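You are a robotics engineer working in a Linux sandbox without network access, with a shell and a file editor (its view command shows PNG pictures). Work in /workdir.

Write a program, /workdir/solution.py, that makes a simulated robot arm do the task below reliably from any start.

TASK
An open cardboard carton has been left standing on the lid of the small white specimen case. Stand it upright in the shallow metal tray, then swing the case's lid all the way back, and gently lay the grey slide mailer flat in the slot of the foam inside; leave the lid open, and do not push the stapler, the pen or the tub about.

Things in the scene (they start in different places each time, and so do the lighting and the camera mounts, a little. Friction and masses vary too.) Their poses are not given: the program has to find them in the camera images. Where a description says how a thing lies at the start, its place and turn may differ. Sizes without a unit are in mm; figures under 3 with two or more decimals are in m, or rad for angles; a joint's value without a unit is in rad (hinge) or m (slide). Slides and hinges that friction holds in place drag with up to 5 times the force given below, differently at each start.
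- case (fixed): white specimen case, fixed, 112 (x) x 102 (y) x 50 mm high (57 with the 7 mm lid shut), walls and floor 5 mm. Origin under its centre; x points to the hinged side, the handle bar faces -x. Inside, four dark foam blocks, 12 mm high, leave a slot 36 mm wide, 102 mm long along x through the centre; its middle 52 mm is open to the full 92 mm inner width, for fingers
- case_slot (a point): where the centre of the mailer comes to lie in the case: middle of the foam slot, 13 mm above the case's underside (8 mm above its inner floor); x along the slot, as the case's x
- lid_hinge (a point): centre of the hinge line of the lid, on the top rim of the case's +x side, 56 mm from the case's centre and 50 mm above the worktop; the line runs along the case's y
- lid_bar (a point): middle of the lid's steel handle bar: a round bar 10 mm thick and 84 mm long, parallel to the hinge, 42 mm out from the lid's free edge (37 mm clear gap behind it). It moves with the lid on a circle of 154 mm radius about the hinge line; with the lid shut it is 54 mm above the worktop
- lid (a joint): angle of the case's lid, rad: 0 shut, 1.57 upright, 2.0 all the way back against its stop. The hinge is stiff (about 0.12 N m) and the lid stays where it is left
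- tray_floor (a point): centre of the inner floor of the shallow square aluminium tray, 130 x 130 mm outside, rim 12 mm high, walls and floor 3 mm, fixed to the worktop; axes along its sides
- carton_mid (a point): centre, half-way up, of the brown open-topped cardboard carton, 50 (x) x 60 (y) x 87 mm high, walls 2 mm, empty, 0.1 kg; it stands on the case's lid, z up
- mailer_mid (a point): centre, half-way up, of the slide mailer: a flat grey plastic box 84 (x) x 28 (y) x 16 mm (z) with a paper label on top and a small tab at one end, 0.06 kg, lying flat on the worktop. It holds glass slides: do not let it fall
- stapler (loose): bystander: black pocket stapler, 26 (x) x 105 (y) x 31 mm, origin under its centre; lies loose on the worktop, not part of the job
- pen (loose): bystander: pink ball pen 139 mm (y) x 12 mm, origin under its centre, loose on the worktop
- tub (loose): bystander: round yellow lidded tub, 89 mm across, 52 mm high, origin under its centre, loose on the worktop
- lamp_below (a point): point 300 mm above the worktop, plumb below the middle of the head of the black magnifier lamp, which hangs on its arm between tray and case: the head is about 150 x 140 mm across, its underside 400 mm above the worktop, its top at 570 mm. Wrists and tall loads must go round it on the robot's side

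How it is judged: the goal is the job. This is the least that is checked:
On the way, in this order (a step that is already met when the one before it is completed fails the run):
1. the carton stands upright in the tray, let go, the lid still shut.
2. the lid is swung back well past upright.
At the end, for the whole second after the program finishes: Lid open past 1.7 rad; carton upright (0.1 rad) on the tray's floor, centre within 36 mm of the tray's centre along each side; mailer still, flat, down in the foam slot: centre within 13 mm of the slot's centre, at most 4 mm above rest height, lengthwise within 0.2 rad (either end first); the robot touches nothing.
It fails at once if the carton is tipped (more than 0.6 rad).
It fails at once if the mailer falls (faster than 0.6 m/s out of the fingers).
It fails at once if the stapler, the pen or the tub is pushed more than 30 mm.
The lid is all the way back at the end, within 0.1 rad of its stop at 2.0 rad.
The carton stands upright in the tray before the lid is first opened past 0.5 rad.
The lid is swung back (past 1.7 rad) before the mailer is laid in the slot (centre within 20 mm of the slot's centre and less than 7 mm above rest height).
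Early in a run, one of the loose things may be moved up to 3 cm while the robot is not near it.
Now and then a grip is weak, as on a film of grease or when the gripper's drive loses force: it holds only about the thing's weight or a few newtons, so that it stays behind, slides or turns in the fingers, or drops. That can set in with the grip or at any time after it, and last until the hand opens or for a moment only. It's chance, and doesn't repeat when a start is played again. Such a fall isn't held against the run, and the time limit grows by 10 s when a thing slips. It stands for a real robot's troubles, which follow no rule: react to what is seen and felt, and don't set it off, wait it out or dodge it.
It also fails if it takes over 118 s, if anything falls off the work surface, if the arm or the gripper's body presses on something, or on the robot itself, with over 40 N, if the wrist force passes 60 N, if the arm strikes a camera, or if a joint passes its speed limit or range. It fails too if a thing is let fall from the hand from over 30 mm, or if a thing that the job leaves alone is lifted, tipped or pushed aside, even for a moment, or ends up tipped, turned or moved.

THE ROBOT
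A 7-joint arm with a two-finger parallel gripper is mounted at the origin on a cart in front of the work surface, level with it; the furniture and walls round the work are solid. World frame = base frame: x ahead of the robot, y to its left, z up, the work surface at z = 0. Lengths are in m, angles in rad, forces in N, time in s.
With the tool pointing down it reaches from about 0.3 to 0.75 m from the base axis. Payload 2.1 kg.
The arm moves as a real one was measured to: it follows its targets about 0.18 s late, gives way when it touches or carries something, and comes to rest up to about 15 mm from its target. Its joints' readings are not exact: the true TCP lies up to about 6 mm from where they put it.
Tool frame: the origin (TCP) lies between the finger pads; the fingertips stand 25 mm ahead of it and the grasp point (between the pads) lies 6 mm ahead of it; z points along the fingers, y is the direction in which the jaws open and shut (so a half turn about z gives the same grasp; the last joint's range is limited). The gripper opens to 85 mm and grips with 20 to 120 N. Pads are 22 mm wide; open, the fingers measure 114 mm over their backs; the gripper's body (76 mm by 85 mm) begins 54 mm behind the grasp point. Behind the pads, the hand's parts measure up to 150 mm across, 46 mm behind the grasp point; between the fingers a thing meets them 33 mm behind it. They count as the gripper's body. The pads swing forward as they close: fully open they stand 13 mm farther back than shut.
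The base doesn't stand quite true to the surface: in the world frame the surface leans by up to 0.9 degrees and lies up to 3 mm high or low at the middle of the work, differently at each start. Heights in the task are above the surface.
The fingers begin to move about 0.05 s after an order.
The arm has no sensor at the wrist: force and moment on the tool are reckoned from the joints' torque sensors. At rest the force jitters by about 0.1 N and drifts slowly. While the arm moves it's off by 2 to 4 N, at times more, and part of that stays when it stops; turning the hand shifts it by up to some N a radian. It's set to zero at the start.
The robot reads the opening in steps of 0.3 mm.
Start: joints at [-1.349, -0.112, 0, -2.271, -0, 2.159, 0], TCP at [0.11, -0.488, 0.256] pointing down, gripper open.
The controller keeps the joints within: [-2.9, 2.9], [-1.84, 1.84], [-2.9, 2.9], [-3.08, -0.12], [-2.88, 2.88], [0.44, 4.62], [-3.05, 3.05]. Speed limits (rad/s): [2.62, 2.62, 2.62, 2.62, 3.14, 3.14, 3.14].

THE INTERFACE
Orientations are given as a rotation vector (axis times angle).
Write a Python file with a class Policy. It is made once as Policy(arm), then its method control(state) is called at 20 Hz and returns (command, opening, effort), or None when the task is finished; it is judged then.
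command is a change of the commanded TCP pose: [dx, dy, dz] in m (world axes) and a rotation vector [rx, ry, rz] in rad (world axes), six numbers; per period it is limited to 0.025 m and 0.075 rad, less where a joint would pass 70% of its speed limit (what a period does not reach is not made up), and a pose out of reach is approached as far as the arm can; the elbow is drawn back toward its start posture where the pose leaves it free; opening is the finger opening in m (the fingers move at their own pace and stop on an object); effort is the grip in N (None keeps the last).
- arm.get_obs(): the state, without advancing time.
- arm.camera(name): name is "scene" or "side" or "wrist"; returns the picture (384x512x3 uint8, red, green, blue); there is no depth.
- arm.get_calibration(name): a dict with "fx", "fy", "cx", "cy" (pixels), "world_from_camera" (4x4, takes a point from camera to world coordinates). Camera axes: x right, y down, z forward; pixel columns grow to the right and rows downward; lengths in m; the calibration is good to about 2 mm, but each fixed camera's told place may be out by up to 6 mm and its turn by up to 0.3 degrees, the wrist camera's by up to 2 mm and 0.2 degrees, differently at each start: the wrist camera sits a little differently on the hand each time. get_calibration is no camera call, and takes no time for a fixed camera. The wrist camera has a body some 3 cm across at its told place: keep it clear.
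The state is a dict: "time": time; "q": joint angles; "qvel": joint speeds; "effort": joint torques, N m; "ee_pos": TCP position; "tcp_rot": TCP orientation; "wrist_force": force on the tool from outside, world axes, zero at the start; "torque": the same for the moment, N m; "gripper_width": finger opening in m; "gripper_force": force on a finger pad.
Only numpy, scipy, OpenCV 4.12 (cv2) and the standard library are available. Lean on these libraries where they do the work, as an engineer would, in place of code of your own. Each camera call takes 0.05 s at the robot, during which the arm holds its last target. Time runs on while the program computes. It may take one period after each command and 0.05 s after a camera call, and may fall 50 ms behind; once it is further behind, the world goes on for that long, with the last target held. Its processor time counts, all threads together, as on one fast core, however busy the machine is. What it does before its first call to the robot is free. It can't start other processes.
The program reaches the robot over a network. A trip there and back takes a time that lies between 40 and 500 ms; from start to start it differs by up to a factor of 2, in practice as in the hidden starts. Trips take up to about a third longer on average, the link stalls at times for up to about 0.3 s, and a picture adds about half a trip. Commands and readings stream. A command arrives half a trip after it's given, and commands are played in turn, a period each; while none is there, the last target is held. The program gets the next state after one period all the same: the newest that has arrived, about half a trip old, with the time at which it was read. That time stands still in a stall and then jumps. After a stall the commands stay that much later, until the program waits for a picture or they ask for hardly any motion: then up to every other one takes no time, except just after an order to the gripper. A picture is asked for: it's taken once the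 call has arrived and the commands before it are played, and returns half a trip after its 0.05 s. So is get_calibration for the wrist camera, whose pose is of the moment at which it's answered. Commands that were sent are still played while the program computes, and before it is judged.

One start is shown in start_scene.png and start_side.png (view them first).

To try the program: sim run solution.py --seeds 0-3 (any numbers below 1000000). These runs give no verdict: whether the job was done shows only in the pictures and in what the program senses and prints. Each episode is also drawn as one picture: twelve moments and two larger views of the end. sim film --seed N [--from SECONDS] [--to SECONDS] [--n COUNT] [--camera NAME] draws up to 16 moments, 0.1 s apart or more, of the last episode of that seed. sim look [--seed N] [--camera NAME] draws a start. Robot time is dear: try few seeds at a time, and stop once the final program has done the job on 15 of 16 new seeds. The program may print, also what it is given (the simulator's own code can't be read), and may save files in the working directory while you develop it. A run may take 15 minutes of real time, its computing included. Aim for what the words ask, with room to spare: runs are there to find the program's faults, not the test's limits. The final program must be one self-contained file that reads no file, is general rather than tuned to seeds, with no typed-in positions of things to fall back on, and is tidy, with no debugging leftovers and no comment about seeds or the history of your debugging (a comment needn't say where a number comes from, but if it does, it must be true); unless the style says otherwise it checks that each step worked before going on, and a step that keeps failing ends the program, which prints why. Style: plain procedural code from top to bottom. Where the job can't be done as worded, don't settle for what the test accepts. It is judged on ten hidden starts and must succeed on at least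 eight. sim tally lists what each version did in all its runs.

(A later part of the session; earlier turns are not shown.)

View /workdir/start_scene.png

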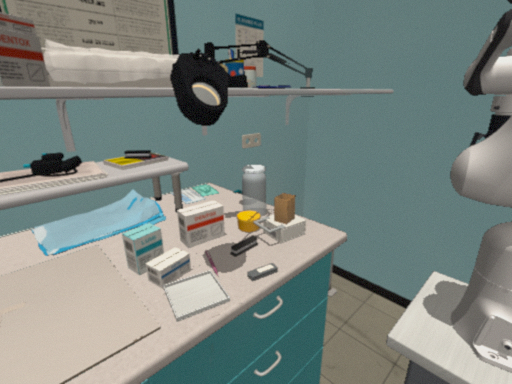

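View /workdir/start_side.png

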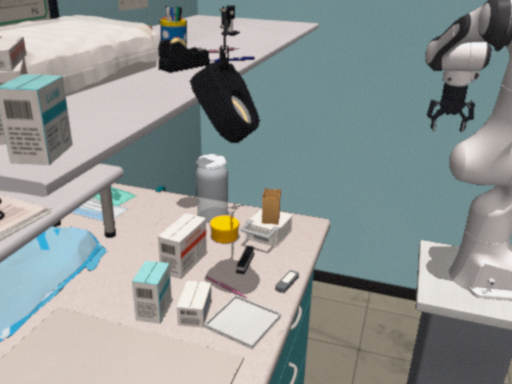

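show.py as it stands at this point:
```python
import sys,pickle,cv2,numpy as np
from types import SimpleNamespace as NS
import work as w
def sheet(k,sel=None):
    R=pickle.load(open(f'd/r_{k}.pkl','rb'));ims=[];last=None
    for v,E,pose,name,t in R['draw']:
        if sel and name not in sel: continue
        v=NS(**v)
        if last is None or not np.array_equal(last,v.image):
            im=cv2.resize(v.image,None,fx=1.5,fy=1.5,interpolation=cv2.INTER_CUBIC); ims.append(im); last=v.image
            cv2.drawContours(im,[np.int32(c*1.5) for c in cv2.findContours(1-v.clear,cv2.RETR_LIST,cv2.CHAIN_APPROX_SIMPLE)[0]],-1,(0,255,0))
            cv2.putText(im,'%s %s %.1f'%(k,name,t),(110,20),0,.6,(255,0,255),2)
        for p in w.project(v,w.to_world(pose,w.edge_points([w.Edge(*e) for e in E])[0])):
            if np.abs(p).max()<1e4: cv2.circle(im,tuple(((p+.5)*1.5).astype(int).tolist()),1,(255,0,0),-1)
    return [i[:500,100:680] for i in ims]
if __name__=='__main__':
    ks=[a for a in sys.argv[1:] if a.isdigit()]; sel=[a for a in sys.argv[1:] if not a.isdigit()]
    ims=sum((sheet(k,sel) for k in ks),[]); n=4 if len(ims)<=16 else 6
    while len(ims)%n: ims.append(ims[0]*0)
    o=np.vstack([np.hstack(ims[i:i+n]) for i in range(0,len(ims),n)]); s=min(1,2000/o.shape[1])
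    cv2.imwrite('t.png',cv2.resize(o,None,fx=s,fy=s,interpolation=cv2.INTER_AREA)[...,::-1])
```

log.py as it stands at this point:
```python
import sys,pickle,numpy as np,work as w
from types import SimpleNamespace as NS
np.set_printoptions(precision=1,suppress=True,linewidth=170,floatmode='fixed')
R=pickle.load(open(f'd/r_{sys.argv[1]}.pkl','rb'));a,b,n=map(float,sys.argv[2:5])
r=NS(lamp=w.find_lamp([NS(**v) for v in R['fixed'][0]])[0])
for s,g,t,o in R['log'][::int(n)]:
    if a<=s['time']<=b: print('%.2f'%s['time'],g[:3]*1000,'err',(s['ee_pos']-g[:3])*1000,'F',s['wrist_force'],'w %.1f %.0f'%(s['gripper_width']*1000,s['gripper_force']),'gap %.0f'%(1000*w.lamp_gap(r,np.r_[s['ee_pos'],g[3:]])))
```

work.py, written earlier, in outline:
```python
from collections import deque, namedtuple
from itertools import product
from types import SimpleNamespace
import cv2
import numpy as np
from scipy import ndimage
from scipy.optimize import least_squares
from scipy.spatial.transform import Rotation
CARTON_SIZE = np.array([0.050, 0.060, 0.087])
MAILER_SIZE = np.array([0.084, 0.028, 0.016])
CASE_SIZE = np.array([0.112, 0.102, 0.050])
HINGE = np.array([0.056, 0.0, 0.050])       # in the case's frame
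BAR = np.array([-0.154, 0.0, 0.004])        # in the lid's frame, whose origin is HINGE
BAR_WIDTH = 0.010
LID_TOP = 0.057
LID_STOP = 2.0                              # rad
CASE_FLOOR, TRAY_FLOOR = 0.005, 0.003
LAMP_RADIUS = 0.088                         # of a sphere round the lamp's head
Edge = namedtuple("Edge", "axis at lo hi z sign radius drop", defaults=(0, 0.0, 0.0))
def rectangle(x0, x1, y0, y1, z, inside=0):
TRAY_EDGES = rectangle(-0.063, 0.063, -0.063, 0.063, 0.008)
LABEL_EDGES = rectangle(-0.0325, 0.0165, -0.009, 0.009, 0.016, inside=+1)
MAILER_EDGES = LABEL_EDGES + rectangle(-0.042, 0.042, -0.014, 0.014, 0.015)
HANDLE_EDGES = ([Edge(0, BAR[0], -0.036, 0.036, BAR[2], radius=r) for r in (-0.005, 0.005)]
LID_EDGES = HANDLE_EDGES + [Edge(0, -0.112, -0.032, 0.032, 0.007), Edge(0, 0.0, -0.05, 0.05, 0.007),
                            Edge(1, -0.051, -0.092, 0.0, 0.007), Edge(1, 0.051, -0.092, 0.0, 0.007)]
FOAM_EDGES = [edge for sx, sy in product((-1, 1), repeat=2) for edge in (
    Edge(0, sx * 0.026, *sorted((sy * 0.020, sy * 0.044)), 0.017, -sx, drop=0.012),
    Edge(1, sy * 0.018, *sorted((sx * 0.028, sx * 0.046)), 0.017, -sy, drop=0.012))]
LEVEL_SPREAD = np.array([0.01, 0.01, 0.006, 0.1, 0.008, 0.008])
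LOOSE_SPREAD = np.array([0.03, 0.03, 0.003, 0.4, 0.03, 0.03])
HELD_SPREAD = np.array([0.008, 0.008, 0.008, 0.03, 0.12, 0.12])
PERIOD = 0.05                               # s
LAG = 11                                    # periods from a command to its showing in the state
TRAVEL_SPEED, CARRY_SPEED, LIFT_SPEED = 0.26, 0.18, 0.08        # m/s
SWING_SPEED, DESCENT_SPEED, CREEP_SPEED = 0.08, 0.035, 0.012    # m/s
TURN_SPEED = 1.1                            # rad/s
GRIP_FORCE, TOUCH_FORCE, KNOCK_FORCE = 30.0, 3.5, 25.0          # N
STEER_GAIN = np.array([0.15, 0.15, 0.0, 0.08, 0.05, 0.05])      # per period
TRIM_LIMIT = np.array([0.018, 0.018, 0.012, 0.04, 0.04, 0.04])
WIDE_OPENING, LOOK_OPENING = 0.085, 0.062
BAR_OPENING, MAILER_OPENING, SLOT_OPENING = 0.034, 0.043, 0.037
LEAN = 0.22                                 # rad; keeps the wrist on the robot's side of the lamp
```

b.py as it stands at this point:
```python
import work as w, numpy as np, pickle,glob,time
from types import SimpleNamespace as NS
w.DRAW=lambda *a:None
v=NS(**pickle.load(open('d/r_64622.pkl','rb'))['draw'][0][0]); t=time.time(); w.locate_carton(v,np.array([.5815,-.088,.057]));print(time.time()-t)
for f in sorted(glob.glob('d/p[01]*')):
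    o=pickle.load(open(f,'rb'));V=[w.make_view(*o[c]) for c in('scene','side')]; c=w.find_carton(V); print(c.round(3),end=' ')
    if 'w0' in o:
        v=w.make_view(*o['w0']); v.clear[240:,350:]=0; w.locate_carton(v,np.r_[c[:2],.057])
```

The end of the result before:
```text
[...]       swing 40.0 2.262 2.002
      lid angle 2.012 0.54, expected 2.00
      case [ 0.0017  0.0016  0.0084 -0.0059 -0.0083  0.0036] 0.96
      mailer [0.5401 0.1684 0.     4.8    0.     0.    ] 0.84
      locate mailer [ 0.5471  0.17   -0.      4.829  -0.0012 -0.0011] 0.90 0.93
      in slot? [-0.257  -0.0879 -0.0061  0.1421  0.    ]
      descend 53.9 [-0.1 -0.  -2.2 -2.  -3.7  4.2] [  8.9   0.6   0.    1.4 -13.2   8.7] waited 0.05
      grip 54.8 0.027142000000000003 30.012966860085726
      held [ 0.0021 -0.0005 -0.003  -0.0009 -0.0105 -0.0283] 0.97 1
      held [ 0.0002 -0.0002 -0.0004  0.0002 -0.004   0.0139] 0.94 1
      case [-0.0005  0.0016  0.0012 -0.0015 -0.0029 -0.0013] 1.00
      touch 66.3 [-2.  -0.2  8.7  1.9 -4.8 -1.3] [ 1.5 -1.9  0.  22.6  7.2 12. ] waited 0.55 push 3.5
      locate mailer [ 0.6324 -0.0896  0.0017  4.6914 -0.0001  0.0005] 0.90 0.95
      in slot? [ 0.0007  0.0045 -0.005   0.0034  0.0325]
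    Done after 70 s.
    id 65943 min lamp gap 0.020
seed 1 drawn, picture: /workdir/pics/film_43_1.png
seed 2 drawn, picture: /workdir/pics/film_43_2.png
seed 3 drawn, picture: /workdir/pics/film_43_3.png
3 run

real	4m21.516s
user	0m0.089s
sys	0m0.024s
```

```bash
cd /workdir; python3 show.py 66881 64493 65943 case held mailer; cat > pk.py <<'E'
import sys,pickle,numpy as np
for k in sys.argv[1:]:
    L=pickle.load(open(f'd/r_{k}.pkl','rb'))['log']
    t=np.array([l[0]['time'] for l in L]);F=np.array([l[0]['wrist_force'] for l in L]);n=np.linalg.norm(F,axis=1)
    print(k,' '.join('%d:%.0f'%(a,n[(t>=a)&(t<a+2)].max()) for a in range(0,int(t[-1]),2) if ((t>=a)&(t<a+2)).any()))
E
python3 pk.py 66881 64493 65943; python3 log.py 64493 33 41.5 3
```

View /workdir/t.png

```text
66881 0:2 2:5 4:8 6:8 8:8 10:8 12:7 14:7 16:7 18:6 20:7 22:9 24:8 26:7 28:7 30:12 32:14 34:16 36:21 38:7 40:6 42:3 44:2 46:2 48:2 50:7 52:3 54:2 56:2 58:3 60:8
64493 0:0 2:3 4:3 6:3 8:3 10:7 12:3 14:3 16:3 18:3 20:5 22:7 24:1 26:3 28:3 30:3 32:6 34:9 36:14 38:17 40:23 42:2 44:2 46:2 48:3 50:1 52:2 54:2 56:3 58:1 60:4 62:7 64:3 66:2 68:2 70:2 72:3 74:2 76:2 78:2 80:2 82:2 84:2 86:7 88:2
65943 0:4 2:4 4:4 6:3 8:3 10:4 12:5 14:5 16:5 18:4 20:6 22:4 24:4 26:4 28:3 30:3 32:5 34:10 36:11 38:14 40:19 42:4 44:3 46:2 48:4 50:4 52:3 54:7 56:4 58:4 60:2 62:3 64:3 66:7 68:2
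33.12 [505.8 136.7  59.3] err [-2.2 -0.4  2.0] F [-1.0  1.5  1.0] w 34.1 0 gap 476
33.66 [505.8 136.7  59.3] err [-2.5 -0.2  0.9] F [-2.9  0.9  4.0] w 8.9 36 gap 477
33.81 [505.8 136.6  59.8] err [-2.4 -0.2  0.4] F [-3.2  0.8  4.4] w 8.9 36 gap 477
33.92 [505.8 136.4  64.3] err [-2.4  0.0 -4.1] F [-3.4  0.4  4.2] w 8.9 36 gap 477
34.02 [505.9 135.7  73.2] err [ -2.5   0.8 -13.0] F [-3.2  0.1  4.2] w 8.9 36 gap 477
34.23 [506.2 133.8  85.1] err [ -2.8   2.7 -24.9] F [-3.3  0.3  4.0] w 8.9 36 gap 477
34.33 [506.5 131.1  96.8] err [ -3.1   5.4 -36.6] F [-3.1  0.3  4.0] w 8.9 36 gap 477
34.58 [507.0 127.4 108.2] err [ -3.6   9.1 -47.9] F [-2.8  0.5  1.7] w 8.9 36 gap 477
34.71 [507.6 122.9 119.3] err [ -4.1  13.6 -58.6] F [-0.9  1.3 -3.0] w 8.9 36 gap 476
34.89 [508.2 117.5 130.0] err [ -4.7  18.6 -63.3] F [-1.3  1.2 -5.6] w 8.9 35 gap 474
35.01 [509.0 111.3 140.3] err [ -5.4  24.0 -65.9] F [-2.6  2.3 -5.8] w 8.9 35 gap 471
35.10 [509.9 104.4 150.0] err [ -6.1  30.0 -68.8] F [-2.0  2.5 -5.4] w 8.9 35 gap 469
35.24 [510.9  96.7 159.2] err [ -6.8  35.8 -69.0] F [-1.4  2.5 -4.7] w 8.9 35 gap 466
35.48 [512.0  88.3 167.7] err [ -7.4  39.8 -61.8] F [-4.4  4.8 -4.1] w 8.9 35 gap 464
35.61 [513.1  79.3 175.6] err [ -8.1  45.4 -60.4] F [-4.3  4.5 -4.1] w 8.9 34 gap 463
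35.78 [514.3  69.8 182.7] err [ -8.7  49.0 -54.5] F [-4.5  6.2 -1.8] w 8.9 34 gap 463
35.93 [515.6  59.7 189.0] err [ -9.3  53.2 -50.3] F [-3.6  6.3 -2.8] w 8.9 34 gap 464
36.08 [517.0  49.1 194.6] err [-10.0  57.6 -46.5] F [-4.6  5.4 -3.3] w 8.9 34 gap 466
36.19 [518.4  38.2 199.3] err [-10.8  63.0 -43.8] F [-4.6  6.0 -2.1] w 8.9 33 gap 468
36.31 [519.8  26.9 203.1] err [-11.7  68.4 -40.7] F [-4.3  7.1 -1.0] w 8.9 33 gap 471
36.42 [521.3  15.3 206.0] err [-12.5  74.2 -37.5] F [-5.3  7.0 -0.9] w 8.9 33 gap 474
36.67 [522.8   3.6 208.0] err [-12.4  70.5 -25.7] F [-5.2  8.3  1.5] w 8.9 33 gap 481
36.77 [524.3  -8.3 209.1] err [-13.2  76.4 -22.4] F [-4.8  8.6  0.4] w 8.9 33 gap 482
36.97 [525.8 -20.2 209.3] err [-13.2  74.6 -13.8] F [-6.7  8.6  3.8] w 8.9 32 gap 487
37.13 [527.4 -32.1 208.5] err [-13.4  74.4  -6.8] F [-5.6  9.6  5.0] w 8.9 32 gap 492
37.28 [528.9 -43.8 206.8] err [-13.6  74.5  -0.3] F [-7.4  8.9  7.5] w 8.9 32 gap 497
37.38 [530.3 -55.4 204.1] err [-14.2  78.7   4.9] F [-7.4  8.5  7.3] w 8.9 32 gap 501
37.58 [531.8 -66.8 200.6] err [-13.7  72.4  12.3] F [-5.9  6.6  8.6] w 8.9 32 gap 510
37.59 [532.9 -75.8 197.1] err [-14.6  79.9  16.0] F [-5.7  4.9  8.0] w 8.9 32 gap 511
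37.83 [533.4 -79.6 195.4] err [-12.9  61.7  19.5] F [-2.2  5.5  5.1] w 8.9 32 gap 524
38.01 [533.8 -82.8 193.8] err [-11.7  50.8  20.9] F [-3.1  6.2  5.2] w 8.9 32 gap 533
38.19 [534.3 -86.0 192.2] err [-10.8  42.4  20.9] F [-2.1  5.2  3.9] w 8.9 32 gap 541
38.29 [534.7 -89.2 190.6] err [-10.4  38.8  21.1] F [-2.8  5.4  5.0] w 8.9 32 gap 546
38.42 [535.1 -92.3 188.8] err [-9.7 32.4 20.3] F [-2.9  3.4  6.6] w 8.9 32 gap 552
38.61 [535.4 -95.4 187.0] err [-9.0 26.3 19.0] F [-2.8  4.0  6.1] w 8.9 32 gap 559
38.77 [535.8 -98.4 185.1] err [-8.9 24.7 19.1] F [-2.0  5.3  5.6] w 8.9 32 gap 563
38.91 [ 536.2 -101.4  183.1] err [-8.9 24.5 19.7] F [-2.5  4.5  5.7] w 8.9 33 gap 565
39.08 [ 536.6 -104.3  181.0] err [-8.8 23.2 19.8] F [-2.6  4.1  4.8] w 8.9 33 gap 569
39.20 [ 537.0 -107.2  178.9] err [-8.9 23.3 20.6] F [-2.5  3.5  5.2] w 8.9 33 gap 571
39.38 [ 537.3 -110.1  176.7] err [-8.8 22.3 20.7] F [-1.4  2.3  5.8] w 8.9 33 gap 574
39.50 [ 537.7 -112.9  174.5] err [-8.8 24.1 22.5] F [-6.6  4.2  7.4] w 8.9 33 gap 575
39.68 [ 538.0 -115.6  172.2] err [-9.2 26.7 24.8] F [-7.4  5.9  9.2] w 8.9 33 gap 575
39.83 [ 538.4 -118.3  169.8] err [-9.5 29.3 27.1] F [-8.4  7.7 10.3] w 8.9 34 gap 575
39.93 [528.9 -89.1 196.9] err [ 0.0 -0.0 -0.0] F [-9.1  8.8 10.9] w 8.9 34 gap 576
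40.14 [528.9 -89.1 196.9] err [-0.0 -0.2 -0.1] F [-9.5  9.6 13.1] w 8.9 34 gap 576
40.26 [528.9 -89.1 196.9] err [-0.0 -0.3 -0.2] F [-9.7 10.2 14.9] w 8.9 34 gap 576
40.42 [528.9 -89.1 196.9] err [-0.0 -0.5 -0.2] F [-10.0  11.7  16.0] w 8.9 34 gap 576
40.59 [528.9 -89.1 196.9] err [-0.1  0.3  0.2] F [-5.2  0.8  2.6] w 8.9 33 gap 576
40.72 [528.9 -89.1 196.9] err [-0.2  0.4  0.2] F [-1.5  1.0 -0.5] w 13.6 0 gap 576
40.83 [528.9 -89.1 196.9] err [0.0 1.7 0.2] F [-0.9  2.0  0.0] w 29.8 0 gap 575
40.99 [529.2 -88.9 200.3] err [-0.0  3.0 -3.2] F [-0.2  2.0 -0.6] w 34.1 0 gap 574
41.11 [530.0 -88.4 208.8] err [ -0.9   2.5 -11.7] F [-0.3  1.1 -0.4] w 34.1 0 gap 573
41.33 [531.2 -87.7 220.6] err [ -2.1   1.5 -23.5] F [-0.3  1.4 -0.5] w 34.1 0 gap 573
41.44 [532.3 -87.1 232.5] err [ -3.2   0.8 -35.4] F [-0.5  1.3 -0.4] w 34.1 0 gap 573
```

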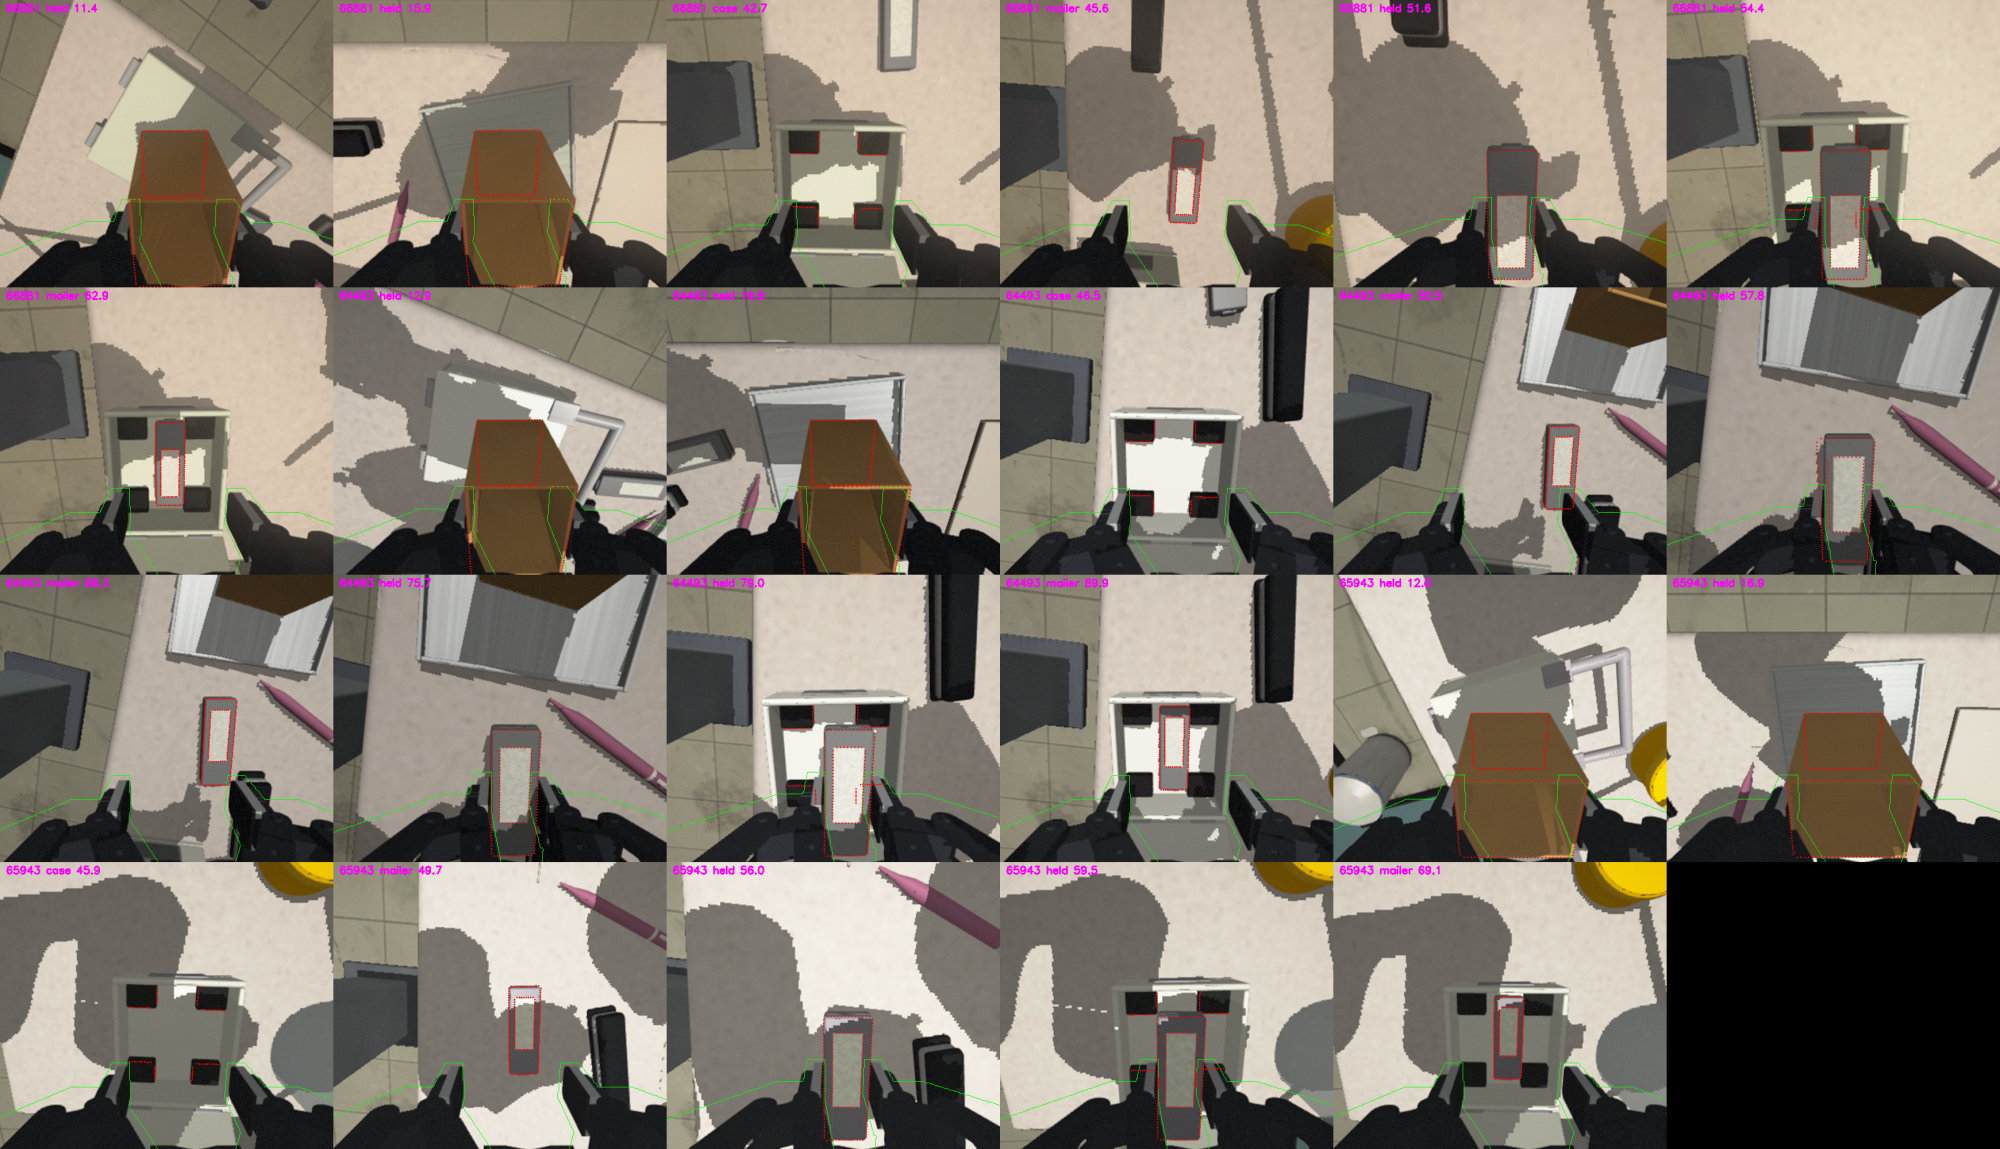

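```bash
cd /workdir; cat > b.py <<'E'
import work as w, numpy as np, pickle,cv2
from types import SimpleNamespace as NS
def rect(v,pose,z,h=0.06,n=600):
    a=np.linspace(-h,h,n+1)[:-1]; X,Y=np.meshgrid(a,-a)
    uv=w.project(v,w.to_world(pose,np.stack([X,Y,0*X+z],-1).reshape(-1,3))).reshape(n,n,2).astype('f4')
    o=cv2.remap(v.image,uv[...,0],uv[...,1],cv2.INTER_CUBIC); o=np.uint8(255*(o/255)**.6)
    for k in np.arange(-h,h,0.01):
        i=int(round((k+h)/2/h*n)); cv2.line(o,(i,0),(i,8),(255,0,0)); cv2.line(o,(0,i),(8,i),(255,0,0))
    for y in (-.018,.018): cv2.line(o,(0,int(300-y*5000)),(600,int(300-y*5000)),(255,0,0))
    for y in (-.026,.026): cv2.line(o,(int(300-y*5000),0),(int(300-y*5000),600),(255,0,0))
    return o
rows=[]
for k,dz in (('66881',.0064),('64493',.0075),('65943',.0087)):
    D=pickle.load(open(f'd/r_{k}.pkl','rb'))['draw']
    c=[d for d in D if d[3]=='case']; pose=w.flat_pose(c[0][2][:3]-[0,0,dz],c[0][2][3]); print(pose)
    rows.append(np.vstack([rect(NS(**c[0][0]),pose,.017),rect(NS(**D[-1][0]),pose,.019)]))
cv2.imwrite('t.png',np.hstack(rows)[...,::-1])
E
python3 b.py; python3 log.py 66881 59 62 2
```

View /workdir/t.png

```text
[ 5.05461913e-01 -6.43333467e-02  1.09273904e-03 -1.59879405e+00
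  0.00000000e+00  0.00000000e+00]
[ 0.52035867  0.03895823 -0.00153077 -1.44934177  0.          0.        ]
[ 0.6284146  -0.08910632 -0.00259063 -1.59623374  0.          0.        ]
59.00 [506.0 -67.0  33.2] err [-2.5  0.4  8.4] F [-0.9  0.8 -1.1] w 27.1 31 gap 579
59.10 [506.0 -67.0  32.0] err [-2.6  0.4  8.4] F [-0.8 -0.2 -0.9] w 27.1 31 gap 580
59.15 [506.0 -67.0  30.8] err [-2.6  0.4  9.0] F [-1.0  0.2 -0.5] w 27.1 31 gap 580
59.28 [506.0 -67.0  29.6] err [-2.8  0.5  8.6] F [-1.0  0.3  0.2] w 27.1 31 gap 581
59.39 [506.0 -67.0  28.4] err [-2.9  0.5  8.5] F [-0.0  1.0  0.3] w 27.1 31 gap 581
59.50 [506.0 -67.0  27.2] err [-3.0  0.5  8.6] F [ 0.6 -0.0  0.1] w 27.1 31 gap 582
59.59 [506.0 -67.0  26.0] err [-3.1  0.5  9.0] F [ 0.3  0.7 -0.4] w 27.1 31 gap 582
59.70 [506.0 -67.0  24.8] err [-3.1  0.5  9.3] F [ 0.1  0.4 -0.2] w 27.1 31 gap 583
59.78 [506.0 -67.0  23.6] err [-3.2  0.6  9.6] F [-0.9  0.8 -0.2] w 27.1 31 gap 583
59.88 [506.0 -67.0  22.4] err [-3.0  0.6 10.4] F [-1.1  0.5  2.6] w 27.1 31 gap 583
59.98 [506.0 -67.0  21.2] err [-2.6  0.5 11.7] F [-0.6  0.5  1.1] w 27.1 31 gap 583
60.08 [506.0 -67.0  20.0] err [-2.4  0.4 12.8] F [-1.9  0.5  1.9] w 27.1 31 gap 583
60.20 [506.0 -67.0  18.8] err [-2.1  0.4 14.0] F [-2.5  0.2  3.3] w 27.1 31 gap 583
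60.27 [506.0 -67.0  17.6] err [-1.8  0.3 15.1] F [-2.9  0.3  3.7] w 27.1 31 gap 583
60.40 [506.0 -67.0  31.7] err [-1.2  0.2  1.0] F [-2.9  0.2  4.9] w 27.1 31 gap 583
60.50 [506.0 -67.0  31.7] err [-0.7  0.1  0.9] F [-3.6 -0.4  5.6] w 27.1 31 gap 583
60.58 [506.0 -67.0  31.7] err [-0.4  0.0  0.9] F [-3.6 -0.1  5.6] w 27.1 32 gap 583
60.67 [506.0 -67.0  31.7] err [ 0.0 -0.0  0.9] F [-2.8  0.2  6.4] w 27.1 32 gap 583
60.80 [506.0 -67.0  31.7] err [ 0.9 -0.2  1.1] F [-2.5 -0.4  0.1] w 27.8 13 gap 583
60.90 [506.0 -67.0  33.4] err [ 1.7 -0.2 -0.1] F [-1.5  0.7 -0.3] w 37.1 0 gap 582
60.98 [506.0 -67.0  37.2] err [ 2.0 -0.1 -3.8] F [-1.3  0.6 -0.6] w 37.1 0 gap 582
61.08 [506.0 -67.0  43.3] err [ 2.1 -0.0 -9.8] F [-1.4  0.5 -0.2] w 37.1 0 gap 582
61.19 [506.0 -67.0  51.0] err [  2.1   0.1 -17.5] F [-1.7  0.4 -0.2] w 37.1 0 gap 582
61.26 [506.0 -67.0  58.7] err [  2.1   0.1 -25.2] F [-1.7  0.4 -0.2] w 37.1 0 gap 582
61.29 [506.0 -67.0  66.4] err [  2.1   0.0 -32.9] F [-1.8  0.4 -0.2] w 37.1 0 gap 582
61.50 [506.0 -67.0  73.5] err [  4.0  -0.2 -38.9] F [-2.4 -0.6 -0.3] w 37.1 0 gap 581
61.55 [506.0 -67.0  78.4] err [  4.8  -0.4 -43.0] F [-1.1 -0.2  0.0] w 37.1 0 gap 581
61.70 [506.0 -67.0  81.2] err [  6.3  -0.6 -41.1] F [-1.0  0.7 -1.0] w 37.1 0 gap 578
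61.75 [513.6 -68.2  83.4] err [ -1.1   0.6 -40.8] F [-1.0 -0.0 -0.9] w 37.1 0 gap 580
61.85 [512.2 -68.0  91.5] err [  1.0   0.3 -42.5] F [ 0.0 -0.9 -0.2] w 37.1 0 gap 577
62.00 [509.9 -67.3 104.6] err [  4.4  -0.5 -43.3] F [-0.1 -1.0 -1.0] w 37.1 0 gap 570
```

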